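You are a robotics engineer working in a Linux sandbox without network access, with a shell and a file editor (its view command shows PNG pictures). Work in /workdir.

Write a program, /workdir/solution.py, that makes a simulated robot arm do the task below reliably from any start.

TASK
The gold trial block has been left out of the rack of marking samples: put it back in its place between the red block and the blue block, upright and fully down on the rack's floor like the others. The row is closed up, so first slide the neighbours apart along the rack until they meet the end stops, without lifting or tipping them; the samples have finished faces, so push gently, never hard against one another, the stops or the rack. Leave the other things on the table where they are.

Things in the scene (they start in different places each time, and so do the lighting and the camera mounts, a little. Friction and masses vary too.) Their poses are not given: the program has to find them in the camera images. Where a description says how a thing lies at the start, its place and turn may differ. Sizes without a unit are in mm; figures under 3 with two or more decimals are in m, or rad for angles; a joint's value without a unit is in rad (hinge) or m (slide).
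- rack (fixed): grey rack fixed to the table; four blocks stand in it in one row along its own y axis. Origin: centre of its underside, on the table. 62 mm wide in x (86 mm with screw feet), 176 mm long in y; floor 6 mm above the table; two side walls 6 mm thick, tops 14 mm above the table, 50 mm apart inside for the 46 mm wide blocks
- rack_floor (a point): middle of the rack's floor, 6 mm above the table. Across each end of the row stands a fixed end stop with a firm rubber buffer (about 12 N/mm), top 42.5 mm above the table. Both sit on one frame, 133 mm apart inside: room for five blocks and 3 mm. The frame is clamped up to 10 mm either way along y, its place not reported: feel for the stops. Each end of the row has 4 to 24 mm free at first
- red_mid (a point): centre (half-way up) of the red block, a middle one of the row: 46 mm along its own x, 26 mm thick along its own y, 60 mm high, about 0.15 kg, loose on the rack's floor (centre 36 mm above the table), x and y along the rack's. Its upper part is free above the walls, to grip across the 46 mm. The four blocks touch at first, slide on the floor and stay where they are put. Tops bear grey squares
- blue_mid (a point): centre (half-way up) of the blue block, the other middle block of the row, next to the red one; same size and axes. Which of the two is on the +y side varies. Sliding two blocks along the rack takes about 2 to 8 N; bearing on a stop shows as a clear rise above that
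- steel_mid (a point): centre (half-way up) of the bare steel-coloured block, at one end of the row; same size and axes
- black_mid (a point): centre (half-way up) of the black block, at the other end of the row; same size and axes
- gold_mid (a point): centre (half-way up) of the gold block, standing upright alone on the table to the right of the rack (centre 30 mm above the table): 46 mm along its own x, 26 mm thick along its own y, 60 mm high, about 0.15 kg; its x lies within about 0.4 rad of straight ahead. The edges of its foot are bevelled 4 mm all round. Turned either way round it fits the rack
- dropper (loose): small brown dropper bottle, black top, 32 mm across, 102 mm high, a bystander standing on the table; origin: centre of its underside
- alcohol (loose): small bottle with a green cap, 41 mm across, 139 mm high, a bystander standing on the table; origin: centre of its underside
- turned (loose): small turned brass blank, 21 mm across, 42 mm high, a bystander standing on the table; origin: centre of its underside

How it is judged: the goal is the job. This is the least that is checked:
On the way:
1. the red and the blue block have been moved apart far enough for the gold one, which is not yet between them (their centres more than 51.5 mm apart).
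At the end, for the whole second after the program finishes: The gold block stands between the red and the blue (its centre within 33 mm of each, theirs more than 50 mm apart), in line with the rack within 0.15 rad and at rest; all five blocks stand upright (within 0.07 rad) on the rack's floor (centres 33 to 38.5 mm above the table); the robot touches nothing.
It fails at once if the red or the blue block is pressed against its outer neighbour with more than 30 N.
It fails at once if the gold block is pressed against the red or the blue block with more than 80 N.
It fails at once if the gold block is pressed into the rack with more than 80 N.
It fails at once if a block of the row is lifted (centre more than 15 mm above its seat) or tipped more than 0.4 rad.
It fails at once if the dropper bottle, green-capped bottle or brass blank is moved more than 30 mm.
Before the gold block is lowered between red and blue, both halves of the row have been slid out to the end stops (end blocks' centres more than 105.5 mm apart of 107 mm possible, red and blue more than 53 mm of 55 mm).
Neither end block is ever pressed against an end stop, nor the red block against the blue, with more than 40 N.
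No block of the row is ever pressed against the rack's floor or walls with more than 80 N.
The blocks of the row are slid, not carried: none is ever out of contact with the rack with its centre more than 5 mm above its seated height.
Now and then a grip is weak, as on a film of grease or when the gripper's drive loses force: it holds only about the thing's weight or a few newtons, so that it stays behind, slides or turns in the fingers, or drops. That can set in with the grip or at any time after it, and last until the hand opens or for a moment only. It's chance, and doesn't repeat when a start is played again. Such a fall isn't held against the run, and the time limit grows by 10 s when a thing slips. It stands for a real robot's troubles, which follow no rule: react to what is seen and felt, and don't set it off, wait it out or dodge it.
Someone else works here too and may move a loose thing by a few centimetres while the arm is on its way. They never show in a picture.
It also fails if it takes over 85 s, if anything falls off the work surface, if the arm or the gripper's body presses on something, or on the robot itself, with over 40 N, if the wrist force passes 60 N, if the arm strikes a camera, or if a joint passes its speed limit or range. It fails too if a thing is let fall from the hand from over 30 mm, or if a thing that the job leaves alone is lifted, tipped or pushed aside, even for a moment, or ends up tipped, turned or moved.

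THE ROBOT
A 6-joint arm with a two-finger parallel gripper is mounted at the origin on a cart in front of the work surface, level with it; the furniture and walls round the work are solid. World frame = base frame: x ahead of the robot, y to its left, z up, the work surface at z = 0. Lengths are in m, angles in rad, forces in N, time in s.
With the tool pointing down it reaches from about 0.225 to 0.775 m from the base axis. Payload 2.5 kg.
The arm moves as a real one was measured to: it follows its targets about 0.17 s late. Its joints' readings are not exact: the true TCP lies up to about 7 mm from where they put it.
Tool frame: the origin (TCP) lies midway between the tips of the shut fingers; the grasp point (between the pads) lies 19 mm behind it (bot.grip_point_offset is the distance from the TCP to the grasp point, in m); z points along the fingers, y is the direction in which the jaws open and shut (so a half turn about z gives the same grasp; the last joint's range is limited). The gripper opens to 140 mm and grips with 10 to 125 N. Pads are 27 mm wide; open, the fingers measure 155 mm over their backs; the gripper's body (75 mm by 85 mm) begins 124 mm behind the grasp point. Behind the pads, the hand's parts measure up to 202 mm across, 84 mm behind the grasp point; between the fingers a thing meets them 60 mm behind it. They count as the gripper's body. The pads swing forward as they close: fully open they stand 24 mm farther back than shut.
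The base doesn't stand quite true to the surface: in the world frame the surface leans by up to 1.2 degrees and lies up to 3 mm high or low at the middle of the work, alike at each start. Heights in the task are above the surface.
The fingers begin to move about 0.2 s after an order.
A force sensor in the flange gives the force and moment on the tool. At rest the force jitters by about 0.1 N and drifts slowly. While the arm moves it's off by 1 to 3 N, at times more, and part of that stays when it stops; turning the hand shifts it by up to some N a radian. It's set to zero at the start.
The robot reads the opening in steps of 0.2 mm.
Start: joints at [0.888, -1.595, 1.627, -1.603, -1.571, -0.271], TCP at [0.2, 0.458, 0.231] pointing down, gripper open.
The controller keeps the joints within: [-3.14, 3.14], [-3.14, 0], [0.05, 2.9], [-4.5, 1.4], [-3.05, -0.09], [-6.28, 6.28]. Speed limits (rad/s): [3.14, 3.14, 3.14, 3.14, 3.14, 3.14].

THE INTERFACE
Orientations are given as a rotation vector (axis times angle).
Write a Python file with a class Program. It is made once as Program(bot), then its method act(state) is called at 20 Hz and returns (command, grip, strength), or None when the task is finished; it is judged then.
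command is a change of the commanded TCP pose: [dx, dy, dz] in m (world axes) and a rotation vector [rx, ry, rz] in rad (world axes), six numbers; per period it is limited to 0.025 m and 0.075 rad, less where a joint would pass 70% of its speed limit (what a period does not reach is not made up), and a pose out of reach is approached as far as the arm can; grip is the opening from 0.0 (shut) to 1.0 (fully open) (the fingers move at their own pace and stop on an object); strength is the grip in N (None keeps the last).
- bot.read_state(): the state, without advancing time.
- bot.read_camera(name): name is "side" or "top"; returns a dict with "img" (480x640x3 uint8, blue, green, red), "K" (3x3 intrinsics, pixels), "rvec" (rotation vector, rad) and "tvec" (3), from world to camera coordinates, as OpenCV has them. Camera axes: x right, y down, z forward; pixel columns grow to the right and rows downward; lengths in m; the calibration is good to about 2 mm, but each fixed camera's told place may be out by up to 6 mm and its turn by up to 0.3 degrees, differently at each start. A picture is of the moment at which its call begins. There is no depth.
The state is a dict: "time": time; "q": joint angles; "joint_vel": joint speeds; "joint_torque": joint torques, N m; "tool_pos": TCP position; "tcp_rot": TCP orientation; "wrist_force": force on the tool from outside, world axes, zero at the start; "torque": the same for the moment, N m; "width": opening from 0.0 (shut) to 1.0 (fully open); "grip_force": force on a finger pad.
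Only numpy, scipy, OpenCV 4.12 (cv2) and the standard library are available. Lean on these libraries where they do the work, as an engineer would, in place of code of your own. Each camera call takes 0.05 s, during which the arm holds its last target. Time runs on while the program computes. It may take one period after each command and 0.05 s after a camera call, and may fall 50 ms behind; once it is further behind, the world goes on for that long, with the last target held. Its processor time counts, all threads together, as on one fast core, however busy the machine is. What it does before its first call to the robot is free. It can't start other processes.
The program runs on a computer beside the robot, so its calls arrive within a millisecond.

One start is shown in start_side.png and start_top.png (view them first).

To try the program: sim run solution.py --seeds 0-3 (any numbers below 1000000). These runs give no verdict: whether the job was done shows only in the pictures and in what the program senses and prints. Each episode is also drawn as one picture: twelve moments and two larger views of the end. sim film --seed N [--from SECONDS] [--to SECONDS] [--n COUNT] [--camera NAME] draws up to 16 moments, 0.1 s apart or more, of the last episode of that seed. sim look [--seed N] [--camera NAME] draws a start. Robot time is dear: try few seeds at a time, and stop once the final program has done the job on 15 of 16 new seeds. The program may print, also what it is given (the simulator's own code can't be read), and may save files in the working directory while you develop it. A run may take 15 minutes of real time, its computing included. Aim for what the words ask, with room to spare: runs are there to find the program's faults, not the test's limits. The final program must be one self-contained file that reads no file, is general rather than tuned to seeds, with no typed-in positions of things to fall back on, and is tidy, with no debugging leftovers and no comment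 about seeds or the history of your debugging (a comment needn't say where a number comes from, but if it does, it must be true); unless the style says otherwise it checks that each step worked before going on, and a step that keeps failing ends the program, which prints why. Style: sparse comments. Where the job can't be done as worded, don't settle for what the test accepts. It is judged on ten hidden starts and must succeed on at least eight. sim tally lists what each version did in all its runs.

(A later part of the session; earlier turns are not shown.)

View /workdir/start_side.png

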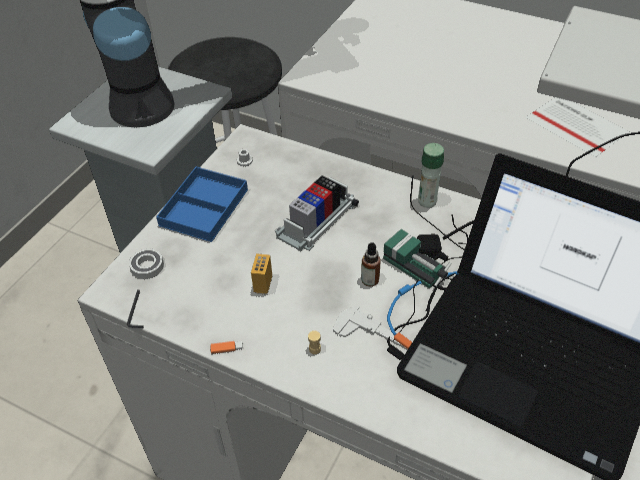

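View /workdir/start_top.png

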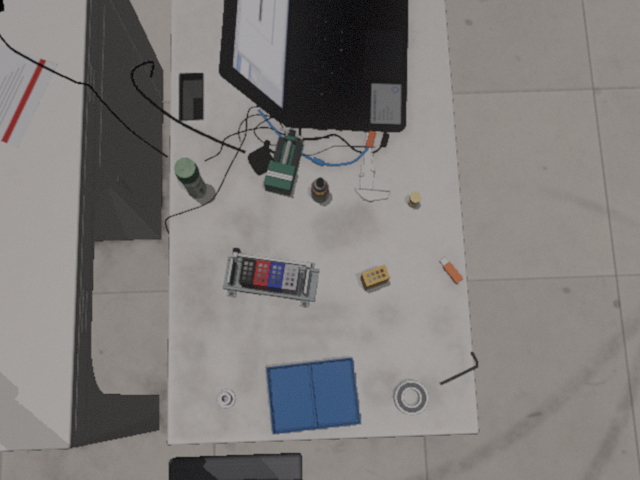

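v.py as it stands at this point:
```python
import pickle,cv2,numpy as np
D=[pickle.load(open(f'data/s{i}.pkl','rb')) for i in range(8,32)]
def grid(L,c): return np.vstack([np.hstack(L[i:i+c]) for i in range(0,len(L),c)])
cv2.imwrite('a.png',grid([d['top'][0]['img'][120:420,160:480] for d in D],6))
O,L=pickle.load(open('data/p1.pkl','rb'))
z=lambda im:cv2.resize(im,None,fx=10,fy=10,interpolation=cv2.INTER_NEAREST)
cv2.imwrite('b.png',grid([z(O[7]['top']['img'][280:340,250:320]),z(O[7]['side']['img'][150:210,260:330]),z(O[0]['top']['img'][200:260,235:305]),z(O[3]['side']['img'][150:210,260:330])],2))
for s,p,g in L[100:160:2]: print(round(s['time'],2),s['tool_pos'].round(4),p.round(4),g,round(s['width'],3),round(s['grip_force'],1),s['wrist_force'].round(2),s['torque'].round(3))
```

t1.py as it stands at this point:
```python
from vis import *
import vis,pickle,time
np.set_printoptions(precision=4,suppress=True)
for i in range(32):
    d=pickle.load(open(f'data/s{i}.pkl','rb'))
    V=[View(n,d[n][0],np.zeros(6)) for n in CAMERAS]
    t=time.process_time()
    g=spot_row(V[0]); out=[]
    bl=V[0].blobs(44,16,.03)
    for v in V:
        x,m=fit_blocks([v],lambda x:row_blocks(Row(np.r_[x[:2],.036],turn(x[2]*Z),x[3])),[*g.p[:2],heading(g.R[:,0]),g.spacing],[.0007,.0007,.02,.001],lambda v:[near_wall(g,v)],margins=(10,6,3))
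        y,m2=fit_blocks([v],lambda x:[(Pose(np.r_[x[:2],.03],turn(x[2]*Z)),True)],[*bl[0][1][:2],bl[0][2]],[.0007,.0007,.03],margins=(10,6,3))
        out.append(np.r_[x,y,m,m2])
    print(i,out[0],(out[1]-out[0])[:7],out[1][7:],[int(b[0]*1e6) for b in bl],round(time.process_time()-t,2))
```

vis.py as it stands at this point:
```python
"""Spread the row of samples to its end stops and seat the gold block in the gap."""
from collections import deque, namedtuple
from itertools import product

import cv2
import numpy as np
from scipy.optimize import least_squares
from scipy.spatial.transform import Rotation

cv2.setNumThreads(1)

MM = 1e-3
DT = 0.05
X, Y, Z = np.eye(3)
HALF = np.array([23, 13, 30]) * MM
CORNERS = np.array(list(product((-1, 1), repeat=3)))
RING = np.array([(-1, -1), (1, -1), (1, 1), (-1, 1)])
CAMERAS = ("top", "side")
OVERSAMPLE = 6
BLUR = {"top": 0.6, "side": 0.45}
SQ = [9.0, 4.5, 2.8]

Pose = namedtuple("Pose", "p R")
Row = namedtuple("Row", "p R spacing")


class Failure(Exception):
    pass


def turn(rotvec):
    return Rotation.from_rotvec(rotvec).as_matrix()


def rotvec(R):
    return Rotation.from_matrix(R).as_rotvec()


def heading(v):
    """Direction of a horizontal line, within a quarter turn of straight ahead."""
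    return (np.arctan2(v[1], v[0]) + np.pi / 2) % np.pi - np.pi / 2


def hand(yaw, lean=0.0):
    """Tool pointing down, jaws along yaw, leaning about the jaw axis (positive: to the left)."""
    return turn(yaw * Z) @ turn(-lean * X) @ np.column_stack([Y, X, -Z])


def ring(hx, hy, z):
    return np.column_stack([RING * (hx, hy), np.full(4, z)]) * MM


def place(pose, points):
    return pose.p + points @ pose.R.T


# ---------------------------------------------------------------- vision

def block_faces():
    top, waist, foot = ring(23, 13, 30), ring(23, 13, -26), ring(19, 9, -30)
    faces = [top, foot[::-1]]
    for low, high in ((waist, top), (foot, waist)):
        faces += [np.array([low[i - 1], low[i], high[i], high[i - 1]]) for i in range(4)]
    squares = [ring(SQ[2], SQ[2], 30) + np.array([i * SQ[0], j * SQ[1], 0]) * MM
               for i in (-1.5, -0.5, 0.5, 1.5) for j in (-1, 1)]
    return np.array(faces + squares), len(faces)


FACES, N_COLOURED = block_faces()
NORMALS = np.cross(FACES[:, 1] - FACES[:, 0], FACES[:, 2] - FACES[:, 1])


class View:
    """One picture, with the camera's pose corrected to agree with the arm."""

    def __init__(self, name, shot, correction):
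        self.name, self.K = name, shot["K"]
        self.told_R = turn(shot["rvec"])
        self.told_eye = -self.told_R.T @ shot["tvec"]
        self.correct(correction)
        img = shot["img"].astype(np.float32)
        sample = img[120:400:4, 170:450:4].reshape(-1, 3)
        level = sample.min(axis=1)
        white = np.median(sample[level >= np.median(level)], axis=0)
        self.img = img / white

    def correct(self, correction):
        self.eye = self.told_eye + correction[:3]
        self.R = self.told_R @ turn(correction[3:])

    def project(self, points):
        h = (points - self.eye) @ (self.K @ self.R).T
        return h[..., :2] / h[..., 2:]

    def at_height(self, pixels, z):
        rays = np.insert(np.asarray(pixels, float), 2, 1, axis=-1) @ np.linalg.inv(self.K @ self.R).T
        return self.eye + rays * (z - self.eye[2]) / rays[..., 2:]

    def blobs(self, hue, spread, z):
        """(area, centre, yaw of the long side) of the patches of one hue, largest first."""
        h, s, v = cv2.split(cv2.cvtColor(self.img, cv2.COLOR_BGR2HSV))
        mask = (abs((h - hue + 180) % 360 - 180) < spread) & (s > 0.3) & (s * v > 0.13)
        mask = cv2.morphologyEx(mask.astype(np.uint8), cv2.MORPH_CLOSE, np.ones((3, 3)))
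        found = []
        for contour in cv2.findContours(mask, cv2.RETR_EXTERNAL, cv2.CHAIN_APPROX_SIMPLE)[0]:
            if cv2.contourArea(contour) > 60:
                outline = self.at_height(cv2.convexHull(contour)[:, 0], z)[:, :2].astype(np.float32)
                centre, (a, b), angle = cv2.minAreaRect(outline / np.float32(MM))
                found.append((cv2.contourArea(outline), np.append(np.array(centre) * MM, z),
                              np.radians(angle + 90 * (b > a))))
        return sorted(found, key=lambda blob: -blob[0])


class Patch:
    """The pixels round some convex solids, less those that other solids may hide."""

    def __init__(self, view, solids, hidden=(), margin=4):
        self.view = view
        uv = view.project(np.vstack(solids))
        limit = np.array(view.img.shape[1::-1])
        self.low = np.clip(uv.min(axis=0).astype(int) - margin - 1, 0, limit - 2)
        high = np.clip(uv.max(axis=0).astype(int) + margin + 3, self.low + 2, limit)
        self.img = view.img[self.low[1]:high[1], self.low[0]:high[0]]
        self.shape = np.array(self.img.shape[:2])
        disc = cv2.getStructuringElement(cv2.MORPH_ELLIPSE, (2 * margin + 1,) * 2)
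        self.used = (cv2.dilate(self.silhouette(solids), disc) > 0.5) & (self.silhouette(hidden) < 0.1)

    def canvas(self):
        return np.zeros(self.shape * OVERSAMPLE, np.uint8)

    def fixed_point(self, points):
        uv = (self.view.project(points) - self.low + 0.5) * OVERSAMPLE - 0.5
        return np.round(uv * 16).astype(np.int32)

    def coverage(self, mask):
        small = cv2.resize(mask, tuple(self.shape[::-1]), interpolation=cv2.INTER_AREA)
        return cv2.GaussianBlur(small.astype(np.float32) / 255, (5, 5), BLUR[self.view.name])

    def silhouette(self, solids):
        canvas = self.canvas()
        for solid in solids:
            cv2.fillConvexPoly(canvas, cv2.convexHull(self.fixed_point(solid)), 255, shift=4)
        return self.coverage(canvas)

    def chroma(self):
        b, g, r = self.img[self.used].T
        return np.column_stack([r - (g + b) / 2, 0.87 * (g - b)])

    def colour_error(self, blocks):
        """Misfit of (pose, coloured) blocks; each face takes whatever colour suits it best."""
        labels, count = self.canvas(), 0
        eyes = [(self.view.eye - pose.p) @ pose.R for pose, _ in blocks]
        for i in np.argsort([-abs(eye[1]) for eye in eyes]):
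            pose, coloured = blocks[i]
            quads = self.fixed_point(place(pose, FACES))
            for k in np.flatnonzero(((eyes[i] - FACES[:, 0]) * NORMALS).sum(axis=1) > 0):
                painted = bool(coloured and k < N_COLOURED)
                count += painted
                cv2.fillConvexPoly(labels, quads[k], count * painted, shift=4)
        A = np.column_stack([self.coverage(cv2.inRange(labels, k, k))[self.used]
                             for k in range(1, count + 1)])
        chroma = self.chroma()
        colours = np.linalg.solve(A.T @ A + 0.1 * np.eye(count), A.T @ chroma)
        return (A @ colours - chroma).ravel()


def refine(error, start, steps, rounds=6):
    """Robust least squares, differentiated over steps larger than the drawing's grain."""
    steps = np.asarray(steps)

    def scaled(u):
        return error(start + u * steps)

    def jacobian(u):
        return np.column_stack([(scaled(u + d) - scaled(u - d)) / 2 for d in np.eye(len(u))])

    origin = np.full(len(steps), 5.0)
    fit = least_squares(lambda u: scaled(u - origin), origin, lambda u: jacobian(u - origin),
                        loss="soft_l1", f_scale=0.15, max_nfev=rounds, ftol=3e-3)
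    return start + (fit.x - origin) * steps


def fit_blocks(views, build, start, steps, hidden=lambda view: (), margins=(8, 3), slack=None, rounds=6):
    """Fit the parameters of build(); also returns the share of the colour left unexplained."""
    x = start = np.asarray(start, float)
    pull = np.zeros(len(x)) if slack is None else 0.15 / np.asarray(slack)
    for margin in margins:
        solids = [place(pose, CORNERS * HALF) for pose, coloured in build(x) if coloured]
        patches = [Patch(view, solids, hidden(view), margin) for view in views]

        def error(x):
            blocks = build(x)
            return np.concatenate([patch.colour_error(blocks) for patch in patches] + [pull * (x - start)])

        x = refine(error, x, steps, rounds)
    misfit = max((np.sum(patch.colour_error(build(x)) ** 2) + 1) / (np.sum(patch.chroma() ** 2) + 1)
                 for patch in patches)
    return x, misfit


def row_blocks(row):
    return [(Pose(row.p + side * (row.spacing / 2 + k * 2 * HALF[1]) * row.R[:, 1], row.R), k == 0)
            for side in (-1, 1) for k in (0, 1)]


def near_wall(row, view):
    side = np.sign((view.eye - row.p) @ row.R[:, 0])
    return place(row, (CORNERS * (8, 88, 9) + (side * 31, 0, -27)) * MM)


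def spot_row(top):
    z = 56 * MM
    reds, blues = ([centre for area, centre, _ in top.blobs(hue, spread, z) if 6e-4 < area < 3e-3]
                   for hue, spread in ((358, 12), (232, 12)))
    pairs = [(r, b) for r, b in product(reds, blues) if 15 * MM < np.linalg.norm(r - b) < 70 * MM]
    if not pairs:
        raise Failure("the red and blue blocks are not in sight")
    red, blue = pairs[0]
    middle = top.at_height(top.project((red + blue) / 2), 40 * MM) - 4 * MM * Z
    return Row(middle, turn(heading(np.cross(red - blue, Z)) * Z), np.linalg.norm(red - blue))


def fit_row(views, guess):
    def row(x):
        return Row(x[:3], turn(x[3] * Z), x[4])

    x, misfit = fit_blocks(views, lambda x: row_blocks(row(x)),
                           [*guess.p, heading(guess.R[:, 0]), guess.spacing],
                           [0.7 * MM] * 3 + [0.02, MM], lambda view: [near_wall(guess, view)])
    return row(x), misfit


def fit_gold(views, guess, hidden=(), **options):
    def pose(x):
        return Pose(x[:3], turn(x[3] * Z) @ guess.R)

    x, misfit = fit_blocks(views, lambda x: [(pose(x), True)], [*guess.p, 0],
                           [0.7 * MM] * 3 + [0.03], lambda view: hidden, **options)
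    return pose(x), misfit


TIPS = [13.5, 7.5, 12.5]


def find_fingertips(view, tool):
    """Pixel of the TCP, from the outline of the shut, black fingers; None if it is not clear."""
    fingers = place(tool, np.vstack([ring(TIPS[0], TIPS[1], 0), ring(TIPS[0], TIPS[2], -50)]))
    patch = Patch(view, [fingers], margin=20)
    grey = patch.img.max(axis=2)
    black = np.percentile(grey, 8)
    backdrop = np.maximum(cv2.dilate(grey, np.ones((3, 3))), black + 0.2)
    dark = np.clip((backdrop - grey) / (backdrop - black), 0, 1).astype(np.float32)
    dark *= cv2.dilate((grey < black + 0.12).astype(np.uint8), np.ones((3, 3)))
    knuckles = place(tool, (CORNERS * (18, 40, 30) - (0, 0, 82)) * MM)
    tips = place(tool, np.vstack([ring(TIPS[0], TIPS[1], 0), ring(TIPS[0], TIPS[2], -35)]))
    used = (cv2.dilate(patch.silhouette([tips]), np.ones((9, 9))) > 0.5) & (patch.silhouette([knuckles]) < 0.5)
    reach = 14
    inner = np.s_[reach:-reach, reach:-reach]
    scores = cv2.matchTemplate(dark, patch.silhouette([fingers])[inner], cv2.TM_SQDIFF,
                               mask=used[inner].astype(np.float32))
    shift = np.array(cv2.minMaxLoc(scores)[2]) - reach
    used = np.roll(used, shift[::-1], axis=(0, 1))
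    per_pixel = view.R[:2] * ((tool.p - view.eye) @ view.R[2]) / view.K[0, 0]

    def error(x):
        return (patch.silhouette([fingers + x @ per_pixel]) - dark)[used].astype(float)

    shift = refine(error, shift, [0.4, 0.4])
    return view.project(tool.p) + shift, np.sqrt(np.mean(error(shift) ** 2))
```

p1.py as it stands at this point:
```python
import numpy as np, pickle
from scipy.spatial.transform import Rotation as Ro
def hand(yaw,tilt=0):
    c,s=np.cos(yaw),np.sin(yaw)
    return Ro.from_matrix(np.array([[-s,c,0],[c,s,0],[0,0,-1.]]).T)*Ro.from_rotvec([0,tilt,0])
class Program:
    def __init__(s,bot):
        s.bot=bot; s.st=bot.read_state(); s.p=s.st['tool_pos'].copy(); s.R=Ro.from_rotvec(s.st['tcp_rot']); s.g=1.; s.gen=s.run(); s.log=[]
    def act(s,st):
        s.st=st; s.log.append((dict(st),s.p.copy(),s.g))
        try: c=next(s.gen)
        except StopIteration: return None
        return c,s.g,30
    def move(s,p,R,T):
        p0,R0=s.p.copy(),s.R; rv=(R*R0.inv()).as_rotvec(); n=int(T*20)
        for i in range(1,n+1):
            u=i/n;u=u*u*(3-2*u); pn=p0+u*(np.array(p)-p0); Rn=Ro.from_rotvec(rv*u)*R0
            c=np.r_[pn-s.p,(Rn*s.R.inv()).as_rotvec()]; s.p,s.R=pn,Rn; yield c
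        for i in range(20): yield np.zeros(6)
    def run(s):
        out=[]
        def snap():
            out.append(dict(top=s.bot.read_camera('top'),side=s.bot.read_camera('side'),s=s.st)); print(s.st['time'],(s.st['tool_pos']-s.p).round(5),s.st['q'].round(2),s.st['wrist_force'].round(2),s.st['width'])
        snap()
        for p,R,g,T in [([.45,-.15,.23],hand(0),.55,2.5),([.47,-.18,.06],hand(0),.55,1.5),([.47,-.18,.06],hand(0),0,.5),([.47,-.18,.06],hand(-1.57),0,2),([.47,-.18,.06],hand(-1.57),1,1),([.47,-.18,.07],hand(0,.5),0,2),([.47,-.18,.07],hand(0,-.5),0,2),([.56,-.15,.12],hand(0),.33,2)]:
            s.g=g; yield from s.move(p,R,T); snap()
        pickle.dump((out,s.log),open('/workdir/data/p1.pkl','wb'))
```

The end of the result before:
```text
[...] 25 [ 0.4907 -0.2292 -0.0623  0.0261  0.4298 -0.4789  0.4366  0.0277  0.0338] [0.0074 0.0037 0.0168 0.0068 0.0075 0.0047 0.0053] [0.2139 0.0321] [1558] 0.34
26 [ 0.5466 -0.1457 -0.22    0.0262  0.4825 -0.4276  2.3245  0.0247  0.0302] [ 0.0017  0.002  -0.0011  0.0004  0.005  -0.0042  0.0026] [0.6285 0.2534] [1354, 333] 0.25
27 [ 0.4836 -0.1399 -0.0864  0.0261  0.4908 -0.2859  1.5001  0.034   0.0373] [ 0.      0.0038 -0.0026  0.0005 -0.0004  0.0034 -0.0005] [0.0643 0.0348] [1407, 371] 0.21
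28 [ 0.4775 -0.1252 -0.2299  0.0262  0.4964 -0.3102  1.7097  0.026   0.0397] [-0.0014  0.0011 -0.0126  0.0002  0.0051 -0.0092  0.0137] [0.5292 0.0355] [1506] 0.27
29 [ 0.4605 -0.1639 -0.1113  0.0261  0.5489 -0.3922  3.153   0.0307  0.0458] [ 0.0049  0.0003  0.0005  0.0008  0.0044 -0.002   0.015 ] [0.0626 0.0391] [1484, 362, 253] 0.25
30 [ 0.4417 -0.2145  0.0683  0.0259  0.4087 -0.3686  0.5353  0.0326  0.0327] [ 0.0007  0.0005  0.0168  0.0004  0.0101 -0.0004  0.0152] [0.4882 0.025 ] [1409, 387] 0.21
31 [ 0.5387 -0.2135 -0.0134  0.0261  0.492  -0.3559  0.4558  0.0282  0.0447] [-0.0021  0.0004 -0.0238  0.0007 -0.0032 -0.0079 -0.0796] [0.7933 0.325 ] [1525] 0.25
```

```bash
cd /workdir; sed -i 's/loss="soft_l1", f_scale=0.15, max_nfev/max_nfev/; s/Robust least squares/Least squares/' vis.py; python3 -c "
import numpy as np;np.set_printoptions(linewidth=250);exec(open('t1.py').read())" | cut -c70-
cat > t2.py <<'E'
from vis import *
import vis,pickle,time
np.set_printoptions(precision=3,suppress=True,linewidth=200)
O,L=pickle.load(open('data/p1.pkl','rb'))
for T in ([13.5,7.5,12.5],[13.5,6.5,12.5],[13.5,7.5,10],[13.5,6.5,15],[12.5,7.5,12.5],[13.5,7.5,14]):
  vis.TIPS[:]=T;print(T)
  for i,n in [(3,'side'),(4,'side'),(6,'side'),(7,'side'),(6,'top'),(7,'top')]:
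    v=View(n,O[i][n],np.zeros(6));s=O[i]['s'];tool=Pose(s['tool_pos'],turn(s['tcp_rot']))
    uv,e=find_fingertips(v,tool);print('  ',i,n,uv-v.project(tool.p),round(e,3),end='')
  print()
P=[]
for i in range(8):
    d=pickle.load(open(f'data/s{i}.pkl','rb'))
    V=[View(n,d[n][0],np.zeros(6)) for n in CAMERAS]
    b=V[0].blobs(44,16,.03)[0]
    for v in V:
        p,m=fit_gold([v],Pose(b[1],turn(b[2]*Z)),margins=(10,6,3,3),slack=[1,1,.0001,10]); P.append((Patch(v,[place(p,CORNERS*HALF)]),p))
def E(): return np.array([np.mean(pa.colour_error([(p,True)])**2) for pa,p in P]).reshape(-1,2).mean(0)*1e3
for k,vals in enumerate([(8.5,9,9.25,9.5,10),(4,4.5,4.75,5,5.5),(2.3,2.5,2.8,3,3.2)]):
    o=vis.SQ[k]
    for a in vals: vis.SQ[k]=a;print(k,a,E())
    vis.SQ[k]=o
for b in(.3,.4,.5,.6,.7): vis.BLUR.update(top=b,side=b);print(b,E())
E
python3 t2.py
```

```text
.0362] [ 0.0021  0.0023 -0.0034  0.0008 -0.0042  0.0012  0.006 ] [0.4546 0.0324] [1648, 375] 0.27
.0398] [ 0.0055  0.001   0.0302  0.0261  0.0063 -0.0038 -0.0018] [0.1425 0.2333] [1609, 368] 0.3
.0345] [ 0.0009 -0.0009  0.0113  0.0002  0.0036 -0.0006  0.0208] [0.0524 0.0373] [1692, 378] 0.24
.0405] [ 0.0075 -0.0015 -0.0009  0.0002  0.0011 -0.0006  0.0132] [0.0657 0.31  ] [1392, 396] 0.22
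.0436] [ 0.0037 -0.0001  0.0208  0.0098 -0.0013  0.0013 -0.0517] [0.2464 0.425 ] [1288] 0.26
.0446] [-0.001   0.0011  0.0043  0.0007  0.0007 -0.0021  0.0228] [0.0529 0.0351] [1488] 0.2
.0485] [0.0066 0.0045 0.0003 0.0003 0.0061 0.0023 0.1307] [0.0502 0.218 ] [1244] 0.29
.0381] [-0.0027 -0.0019  0.0023  0.0002 -0.0012 -0.0036  0.0071] [0.0627 0.038 ] [1471, 385] 0.23
.0545] [ 0.0036 -0.0065  0.0025  0.      0.0049 -0.0075  0.0104] [0.0638 0.0409] [1500] 0.29
.0434] [-0.0022 -0.0012  0.0066  0.0005  0.0009 -0.001  -0.0023] [0.448  0.3411] [1524] 0.25
0.0381] [-0.0027  0.0069  0.0037  0.0005  0.0008  0.0012  0.0035] [0.0551 0.0326] [1463, 377] 0.28
0.0369] [ 0.0076 -0.0008  0.0441  0.0004  0.0111 -0.0031  0.0124] [0.125  0.0288] [1504, 391] 0.31
0.0482] [-0.0038 -0.001   0.0277  0.0096 -0.0019 -0.0061  0.0256] [0.2295 0.0397] [1496] 0.29
0.0334] [-0.0006 -0.0002 -0.002   0.001   0.0014 -0.0027  0.0138] [0.4335 0.4524] [1248] 0.25
0.0394] [-0.0007  0.0033  0.0473  0.0117 -0.0014 -0.0055  0.0855] [0.7701 0.3255] [1727, 404] 0.23
0.0482] [ 0.0015 -0.0034  0.002   0.0005  0.0021 -0.0037  0.0127] [0.0549 0.0403] [1242] 0.33
0.0362] [ 0.0086 -0.0042  0.0098  0.      0.0064  0.0015  0.0019] [0.0601 0.2511] [1336] 0.29
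0.0294] [ 0.0017  0.001   0.0254  0.0221  0.0015 -0.0066 -0.0055] [0.4389 0.2338] [1387] 0.3
0.0441] [-0.004   0.0012  0.0079  0.0005 -0.0024 -0.0015  0.0104] [0.0508 0.0353] [1405, 359] 0.28
0.0413] [ 0.0015 -0.0047 -0.0898  0.0059 -0.0023 -0.0062  0.0936] [0.5136 0.3263] [1456, 402] 0.32
0.0387] [ 0.0085 -0.0029  0.0193  0.0087  0.0091 -0.0041  0.0057] [0.233  0.0299] [1354] 0.29
0.0343] [ 0.0013 -0.0004  0.0054  0.0006 -0.0031 -0.0047  0.3119] [0.795  0.3786] [1404, 340] 0.25
0.0447] [-0.0023  0.0026  0.0111  0.0004 -0.0018  0.0029  0.0149] [0.0703 0.0436] [1531] 0.22
0.0298] [ 0.0014  0.0012  0.0095  0.0006 -0.0025 -0.002   0.0176] [0.498  0.0309] [1570, 406] 0.24
0.067 ] [ 0.0003  0.0037  0.0123  0.0002 -0.0016 -0.0039  0.3564] [0.6995 0.3485] [1334] 0.24
0.0338] [ 0.0064  0.0024  0.048   0.0096  0.0044  0.0034 -0.0115] [0.2509 0.2228] [1558] 0.28
0.0302] [ 0.0015  0.0016 -0.0003  0.0003  0.005  -0.0041  0.0021] [0.6272 0.2538] [1354, 333] 0.24
0.0375] [ 0.0001  0.0038 -0.004   0.0005 -0.0004  0.0034  0.0001] [0.0639 0.0352] [1407, 371] 0.25
0.0397] [-0.0012  0.0013 -0.0324  0.0001  0.0035 -0.0018  0.0079] [0.5311 0.2486] [1506] 0.25
0.0458] [ 0.0049  0.0003  0.0009  0.0006  0.0044 -0.0019  0.0129] [0.0616 0.0398] [1484, 362, 253] 0.24
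0.033 ] [ 0.001   0.0007  0.0184  0.0006  0.0102 -0.0004  0.0165] [0.4879 0.025 ] [1409, 387] 0.24
0.0448] [-0.002  -0.0006 -0.0043  0.0009 -0.0028 -0.0076 -0.0721] [0.7879 0.3165] [1525] 0.24
[13.5, 7.5, 12.5]
   3 side [-0.741 -2.032] 0.185   4 side [-1.85 -1.79] 0.139   6 side [-0.864 -2.058] 0.079   7 side [-1.278 -1.189] 0.2   6 top [ 1.047 -0.619] 0.199   7 top [-2.107  0.246] 0.179
[13.5, 6.5, 12.5]
   3 side [-0.752 -1.618] 0.151   4 side [-1.816 -1.37 ] 0.113   6 side [-0.605 -1.782] 0.063   7 side [-1.34  -1.014] 0.176   6 top [ 0.39  -0.455] 0.149   7 top [-1.46   0.538] 0.136
[13.5, 7.5, 10]
   3 side [-1.05  -1.807] 0.135   4 side [-1.624 -1.642] 0.109   6 side [-1. -2.] 0.061   7 side [-1.431 -0.94 ] 0.146   6 top [ 0.56  -0.834] 0.155   7 top [-1.635  0.074] 0.15
[13.5, 6.5, 15]
   3 side [-0.579 -1.809] 0.187   4 side [-1.981 -1.452] 0.142   6 side [-0.507 -1.846] 0.081   7 side [-1.102 -1.18 ] 0.243   6 top [ 0.88  -0.531] 0.191   7 top [-2.037  0.647] 0.182
[12.5, 7.5, 12.5]
   3 side [-0.961 -1.788] 0.17   4 side [-1.434 -1.476] 0.097   6 side [-1.143 -1.518] 0.062   7 side [-1.383 -0.993] 0.179   6 top [ 0.237 -0.77 ] 0.199   7 top [-1.455  0.275] 0.179
[13.5, 7.5, 14]
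   3 side [-0.781 -2.039] 0.209   4 side [-1.975 -1.783] 0.158   6 side [-0.852 -2.097] 0.093   7 side [-1.056 -1.227] 0.241   6 top [ 1.184 -0.558] 0.219   7 top [-2.171  0.336] 0.197
0 8.5 [0.771 3.971]
0 9 [0.771 3.971]
0 9.25 [0.771 3.971]
0 9.5 [0.771 3.971]
0 10 [0.771 3.971]
1 4 [0.771 3.971]
1 4.5 [0.771 3.971]
1 4.75 [0.771 3.971]
1 5 [0.771 3.971]
1 5.5 [0.771 3.971]
2 2.3 [0.771 3.971]
2 2.5 [0.771 3.971]
2 2.8 [0.771 3.971]
2 3 [0.771 3.971]
2 3.2 [0.771 3.971]
0.3 [1.487 4.158]
0.4 [1.23 4.04]
0.5 [0.907 3.932]
0.6 [0.771 3.947]
0.7 [0.781 4.037]
```

```bash
cd /workdir; cat > t3.py <<'E'
from vis import *
import vis,pickle
rows=[]
for i in (9,13,21,2):
    d=pickle.load(open(f'data/s{i}.pkl','rb'))
    V=[View(n,d[n][0],np.zeros(6)) for n in CAMERAS]
    b=V[0].blobs(44,16,.03)[0];v=V[1]
    p,m=fit_gold([v],Pose(b[1],turn(b[2]*Z)),margins=(10,6,3,3),slack=[1,1,.0001,10]); pa=Patch(v,[place(p,CORNERS*HALF)])
    e=np.zeros(pa.shape);e[pa.used]=np.linalg.norm(pa.colour_error([(p,True)]).reshape(-1,2),axis=1)
    z=lambda a:cv2.resize(np.clip(a,0,255).astype(np.uint8),(300,400),interpolation=0)
    rows.append(np.vstack([z(pa.img*200),z(np.dstack([pa.used*80,e*500,e*500]))]))
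cv2.imwrite('a.png',np.hstack(rows))
E
python3 t3.py
```

View /workdir/a.png

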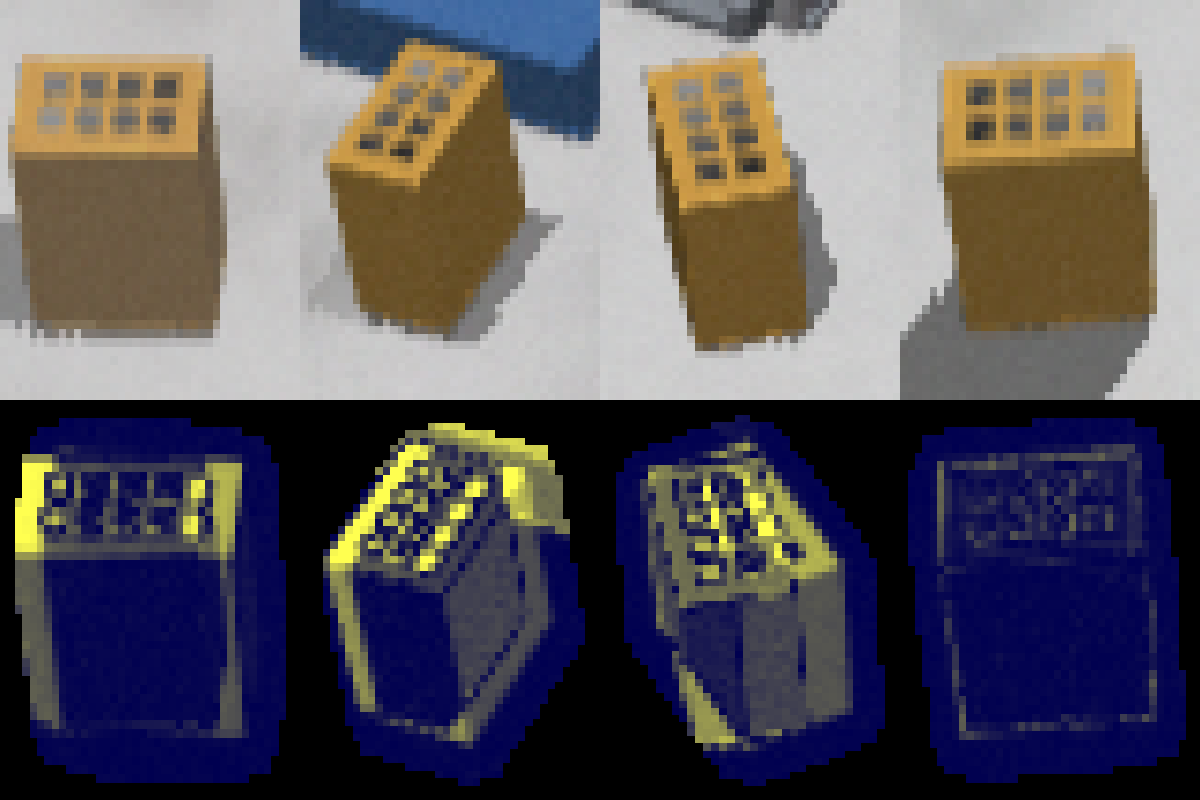

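```bash
cd /workdir; python3 - <<'E'
s=open('vis.py').read()
s=s.replace('''hidden=(), margin=4):
        self.view = view
''','''hidden=(), margin=4, tints=(), soften=0.0):
        self.view, self.blur = view, np.hypot(BLUR[view.name], soften)
''')
s=s.replace('''(self.silhouette(hidden) < 0.1)
''','''(self.silhouette(hidden) < 0.2)
        b, g, r = cv2.split(self.img)
        maps = {"red": r - g - np.maximum(g - b, 0), "blue": b - g - np.maximum(g - r, 0),
                "gold": np.minimum(r, g) - b}
        self.tints = np.array([cv2.GaussianBlur(np.maximum(maps[tint], 0), (0, 0), soften + 0.01)[self.used]
                               for tint in tints]).T
''')
s=s.replace("(5, 5), BLUR[self.view.name])","(0, 0), self.blur)")
a=s.index("    def chroma");b=s.index("    def colour_error");s=s[:a]+s[b:]
s=s.replace("        chroma = self.chroma()\n","").replace("A.T @ chroma","A.T @ self.tints").replace("colours - chroma","colours - self.tints").replace("patch.chroma()","patch.tints")
s=s.replace("def fit_blocks(views, build, start, steps, hidden=lambda view: (), margins=(8, 3), slack=None, rounds=6):","def fit_blocks(views, tints, build, start, steps, hidden=lambda view: (), slack=None):")
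s=s.replace("for margin in margins:","for margin, soften in ((10, 2.0), (3, 0.0)):").replace("hidden(view), margin)","hidden(view), margin, tints, soften)").replace("refine(error, x, steps, rounds)\n","refine(error, x, np.multiply(steps, 1 + soften / 2))\n")
s=s.replace("fit_blocks(views, lambda x: row_","fit_blocks(views, (\"red\", \"blue\"), lambda x: row_").replace("fit_blocks(views, lambda x: [(pose","fit_blocks(views, (\"gold\",), lambda x: [(pose")
s=s.replace('"top": 0.6, "side": 0.45','"top": 0.65, "side": 0.5')
open('vis.py','w').write(s)
t=open('t1.py').read().replace(",margins=(10,6,3)","").replace("[v],lambda x:row","[v],('red','blue'),lambda x:row").replace("[v],lambda x:[(","[v],('gold',),lambda x:[(").replace("suppress=True","suppress=True,linewidth=250")
open('t1.py','w').write(t)
E
python3 t1.py | cut -c1-3,20-
cat > t2.py <<'E'
from vis import *
import vis,pickle,time
np.set_printoptions(precision=3,suppress=True,linewidth=200)
P=[]
for i in range(8):
    d=pickle.load(open(f'data/s{i}.pkl','rb'))
    V=[View(n,d[n][0],np.zeros(6)) for n in CAMERAS]
    b=V[0].blobs(44,16,.03)[0]
    for v in V:
        p,m=fit_gold([v],Pose(b[1],turn(b[2]*Z)),slack=[1,1,.0001,10]); P.append((Patch(v,[place(p,CORNERS*HALF)],tints=['gold']),p))
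def E():
    vis.FACES[:]=block_faces()[0]
    return np.array([np.mean(pa.colour_error([(p,True)])**2) for pa,p in P]).reshape(-1,2).mean(0)*1e3
for k,vals in enumerate([(8.5,9,9.25,9.5),(4,4.5,4.75,5,5.5),(2.5,2.8,3,3.2)]):
    o=vis.SQ[k]
    for a in vals: vis.SQ[k]=a;print(k,a,E())
    vis.SQ[k]=o
E
python3 t2.py
python3 - <<'E'
s=open('p1.py').read()
a=s.index("        for p,R,g,T in");b=s.index("            s.g=g;")
s=s[:a]+'''        A=[.45,-.2,.1];B=[.5,-.38,.11]
        for p,R,g,T in [([.42,-.18,.2],hand(0),0,2.5),(A,hand(0,-.5),0,1),(A,hand(0,.5),0,1.5),(A,hand(0),0,1),(A,hand(.45),0,.6),(A,hand(-1.1),0,1.6),(A,hand(0,-.8),0,2),(B,hand(0,-.5),0,1),(B,hand(0,.5),0,1.5),(B,hand(0),0,1)]:
'''+s[b:]
s=s.replace("'/workdir/data/p1.pkl'","f\"/workdir/data/f{int(abs(out[0]['top']['tvec'][0])*1e6)}.pkl\"").replace("range(20)","range(12)").replace("; print(s.st['time']","; (s.st['time']")
open('p2.py','w').write(s)
E
sim run p2.py --seeds 1-4
```

```text
0 [-0.0039  0.0265  0.6007 -0.377   3.1603  0.0325  0.0495] [-0.0061  0.0021  0.0039  0.0001 -0.0041  0.0011  0.006 ] [0.047  0.0404] [1648, 375] 0.17
1 [ 0.2241  0.0264  0.5677 -0.3211  1.9131  0.0324  0.0522] [ 0.0091 -0.0112  0.0074  0.0002  0.0097 -0.0117  0.0079] [0.0508 0.045 ] [1609, 368] 0.19
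2 [-0.2048  0.0264  0.5308 -0.4244  0.5651  0.0303  0.0457] [ 0.001  -0.0008  0.0106  0.0003  0.0037 -0.0007  0.0213] [0.0519 0.0466] [1692, 378] 0.16
3 [ 0.044   0.0261  0.4463 -0.3645  3.0624  0.0343  0.0558] [ 0.0075 -0.0016 -0.0027  0.0002  0.0088 -0.0015  0.0128] [0.0662 0.0518] [1392, 396] 0.18
4 [ 0.0153  0.0264  0.4644 -0.3264  3.1004  0.0335  0.0489] [ 0.0039 -0.0045  0.0106  0.0002  0.0069 -0.0091  0.0179] [0.0714 0.0655] [1288] 0.18
5 [-0.11    0.0264  0.5746 -0.3954  3.0879  0.0376  0.0502] [-0.001   0.0011  0.0072  0.0005  0.0009 -0.0022  0.0239] [0.0529 0.0459] [1488] 0.17
6 [-0.0608  0.0263  0.479  -0.4349  2.3436  0.0336  0.0522] [ 0.0066  0.0046 -0.0014  0.0005  0.0077  0.0036 -0.003 ] [0.0493 0.0475] [1244] 0.18
7 [-0.1323  0.0264  0.4662 -0.4016  2.9742  0.033   0.0505] [-0.0026 -0.002   0.0009 -0.     -0.0012 -0.0036  0.0037] [0.0662 0.05  ] [1471, 385] 0.18
8 [ 0.0327  0.0264  0.465  -0.4273  1.4439  0.029   0.0581] [ 0.0036 -0.0064 -0.0001 -0.0001  0.005  -0.0076  0.0117] [0.0618 0.0633] [1500] 0.17
9 [ 0.1374  0.0263  0.4698 -0.4034  0.4818  0.0293  0.0533] [-0.0106 -0.0025  0.0128  0.0002 -0.0062 -0.0051  0.0359] [0.0605 0.063 ] [1524] 0.18
10  -0.0805  0.0263  0.4172 -0.4265  3.0834  0.0378  0.0569] [-0.0027  0.007   0.0073  0.0003  0.0009  0.0012  0.0066] [0.0543 0.0491] [1463, 377] 0.18
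11  -0.235   0.0264  0.4587 -0.3437  1.4069  0.0245  0.0505] [ 0.0093 -0.0013  0.0092  0.0002  0.0111 -0.0032  0.0138] [0.046  0.0424] [1504, 391] 0.19
12  -0.1647  0.0263  0.5629 -0.3355  0.1678  0.0313  0.0602] [-0.0043 -0.0053  0.0138  0.0001 -0.0018 -0.0062  0.0276] [0.0493 0.0517] [1496] 0.18
13  -0.1191  0.0265  0.3819 -0.3475  1.7056  0.0303  0.0499] [-0.0089  0.0005  0.0023  0.0004 -0.0063 -0.0029  0.0172] [0.0454 0.0448] [1248] 0.17
14   0.2132  0.0262  0.6029 -0.3425  1.1662  0.027   0.0533] [ 0.0044 -0.0162  0.0067  0.0002  0.0039 -0.0146  0.0239] [0.0587 0.0442] [1727, 404] 0.17
15  -0.2266  0.0263  0.5427 -0.3842  0.4581  0.0305  0.0519] [ 0.0016 -0.0035  0.0009  0.0002  0.0021 -0.0038  0.0106] [0.0564 0.0495] [1242] 0.16
16   0.0955  0.0263  0.422  -0.4205  2.1437  0.0288  0.046 ] [ 0.0085 -0.0042  0.0121  0.0001  0.0114 -0.0057  0.0033] [0.0602 0.0552] [1336] 0.18
17  -0.0689  0.0261  0.4071 -0.4637  2.1716  0.0318  0.0483] [ 0.0051 -0.0138  0.0069  0.0003  0.0068 -0.0138  0.0099] [0.0628 0.0479] [1387] 0.18
18  -0.155   0.0264  0.587  -0.3618  2.786   0.032   0.0606] [-0.004   0.0011  0.0082  0.0004 -0.0022 -0.0015  0.0114] [0.0493 0.046 ] [1405, 359] 0.17
19  -0.2152  0.0262  0.4482 -0.3955  1.2226  0.0429  0.0551] [ 0.0012 -0.0115  0.0017  0.0003  0.0042 -0.0145  0.0158] [0.0566 0.0496] [1456, 402] 0.19
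20   0.0163  0.0264  0.4805 -0.4353  0.086   0.0351  0.0654] [ 0.0089 -0.0072  0.0009  0.      0.0093 -0.0039 -0.0015] [0.0773 0.036 ] [1354] 0.16
21   0.0661  0.0262  0.5419 -0.3644  2.3249  0.0324  0.0509] [-0.006  -0.0118  0.0053  0.0003 -0.0017 -0.0036  0.5151] [0.0644 0.4051] [1404, 340] 0.18
22   0.2181  0.0263  0.5542 -0.3357  0.8383  0.0277  0.0508] [-0.0022  0.0027  0.0103  0.0002 -0.0018  0.0029  0.019 ] [0.0626 0.0646] [1531] 0.16
23   0.235   0.0263  0.4856 -0.371   0.2054  0.0278  0.0416] [-0.0053 -0.0002  0.0134  0.0003 -0.0025 -0.002   0.0211] [0.0591 0.0399] [1570, 406] 0.18
24   0.0049  0.0263  0.51   -0.3811  0.0948  0.0308  0.0643] [ 0.0099 -0.0029 -0.0867  0.009   0.0002 -0.0066  0.3444] [0.5634 0.383 ] [1334] 0.18
25  -0.0615  0.0262  0.4298 -0.4789  0.4363  0.0304  0.0551] [ 0.0075  0.0074 -0.0015  0.0005  0.0076  0.0046  0.0015] [0.0461 0.0417] [1558] 0.18
26  -0.2209  0.0263  0.4824 -0.4276  2.3214  0.0259  0.0485] [ 0.0082 -0.0099  0.0063  0.0001  0.0112 -0.0109  0.0011] [0.0523 0.0488] [1354, 333] 0.18
27  -0.0851  0.0263  0.4908 -0.2859  1.5013  0.036   0.0515] [ 0.0001  0.0039 -0.0043  0.0003 -0.0003  0.0034  0.0005] [0.0616 0.0435] [1407, 371] 0.15
28  -0.2288  0.0263  0.4964 -0.3101  1.7109  0.0288  0.0491] [ 0.0055 -0.0101 -0.0047  0.0002  0.0051 -0.0093  0.0165] [0.0525 0.0443] [1506] 0.19
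29  -0.1113  0.0263  0.5489 -0.3921  3.1512  0.0324  0.059 ] [ 0.0049  0.0001  0.002   0.0007  0.0044 -0.0021  0.0168] [0.0644 0.0564] [1484, 362, 253] 0.18
30   0.0686  0.0259  0.4086 -0.3686  0.5331  0.0354  0.0482] [ 0.0096  0.0007  0.003   0.0009  0.0102 -0.0005  0.0187] [0.072  0.0318] [1409, 387] 0.17
31  -0.0124  0.0263  0.4918 -0.356   0.4547  0.0339  0.0516] [-0.011  -0.0103  0.0072  0.0004 -0.0095 -0.0107  0.0171] [0.0582 0.0419] [1525] 0.17
0 8.5 [1.145 1.07 ]
0 9 [0.922 0.951]
0 9.25 [1.003 1.038]
0 9.5 [1.184 1.197]
1 4 [1.166 1.134]
1 4.5 [0.922 0.951]
1 4.75 [0.976 0.997]
1 5 [1.142 1.122]
1 5.5 [1.756 1.582]
2 2.5 [1.083 1.069]
2 2.8 [0.922 0.951]
2 3 [0.999 1.015]
2 3.2 [1.263 1.209]
seed 1: ran (22.1 s)
  peaks (forces smoothed over 0.04 s; joint_speed as a share of its limit): {'wrist_N': 1.42, 'joint_speed': 0.46}
seed 2: ran (22.1 s)
  peaks (forces smoothed over 0.04 s; joint_speed as a share of its limit): {'wrist_N': 1.42, 'joint_speed': 0.46}; upsets: ['gold was moved 19 mm at 15.8 s']
seed 3: ran (22.1 s)
  peaks (forces smoothed over 0.04 s; joint_speed as a share of its limit): {'wrist_N': 1.41, 'joint_speed': 0.46}; upsets: ['gold was moved 25 mm at 2.4 s']
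seed 4: ran (22.1 s)
  peaks (forces smoothed over 0.04 s; joint_speed as a share of its limit): {'wrist_N': 1.42, 'joint_speed': 0.46}
seed 1 drawn, picture: /workdir/pics/film_37_1.png
seed 2 drawn, picture: /workdir/pics/film_37_2.png
seed 3 drawn, picture: /workdir/pics/film_37_3.png
seed 4 drawn, picture: /workdir/pics/film_37_4.png
4 run
```

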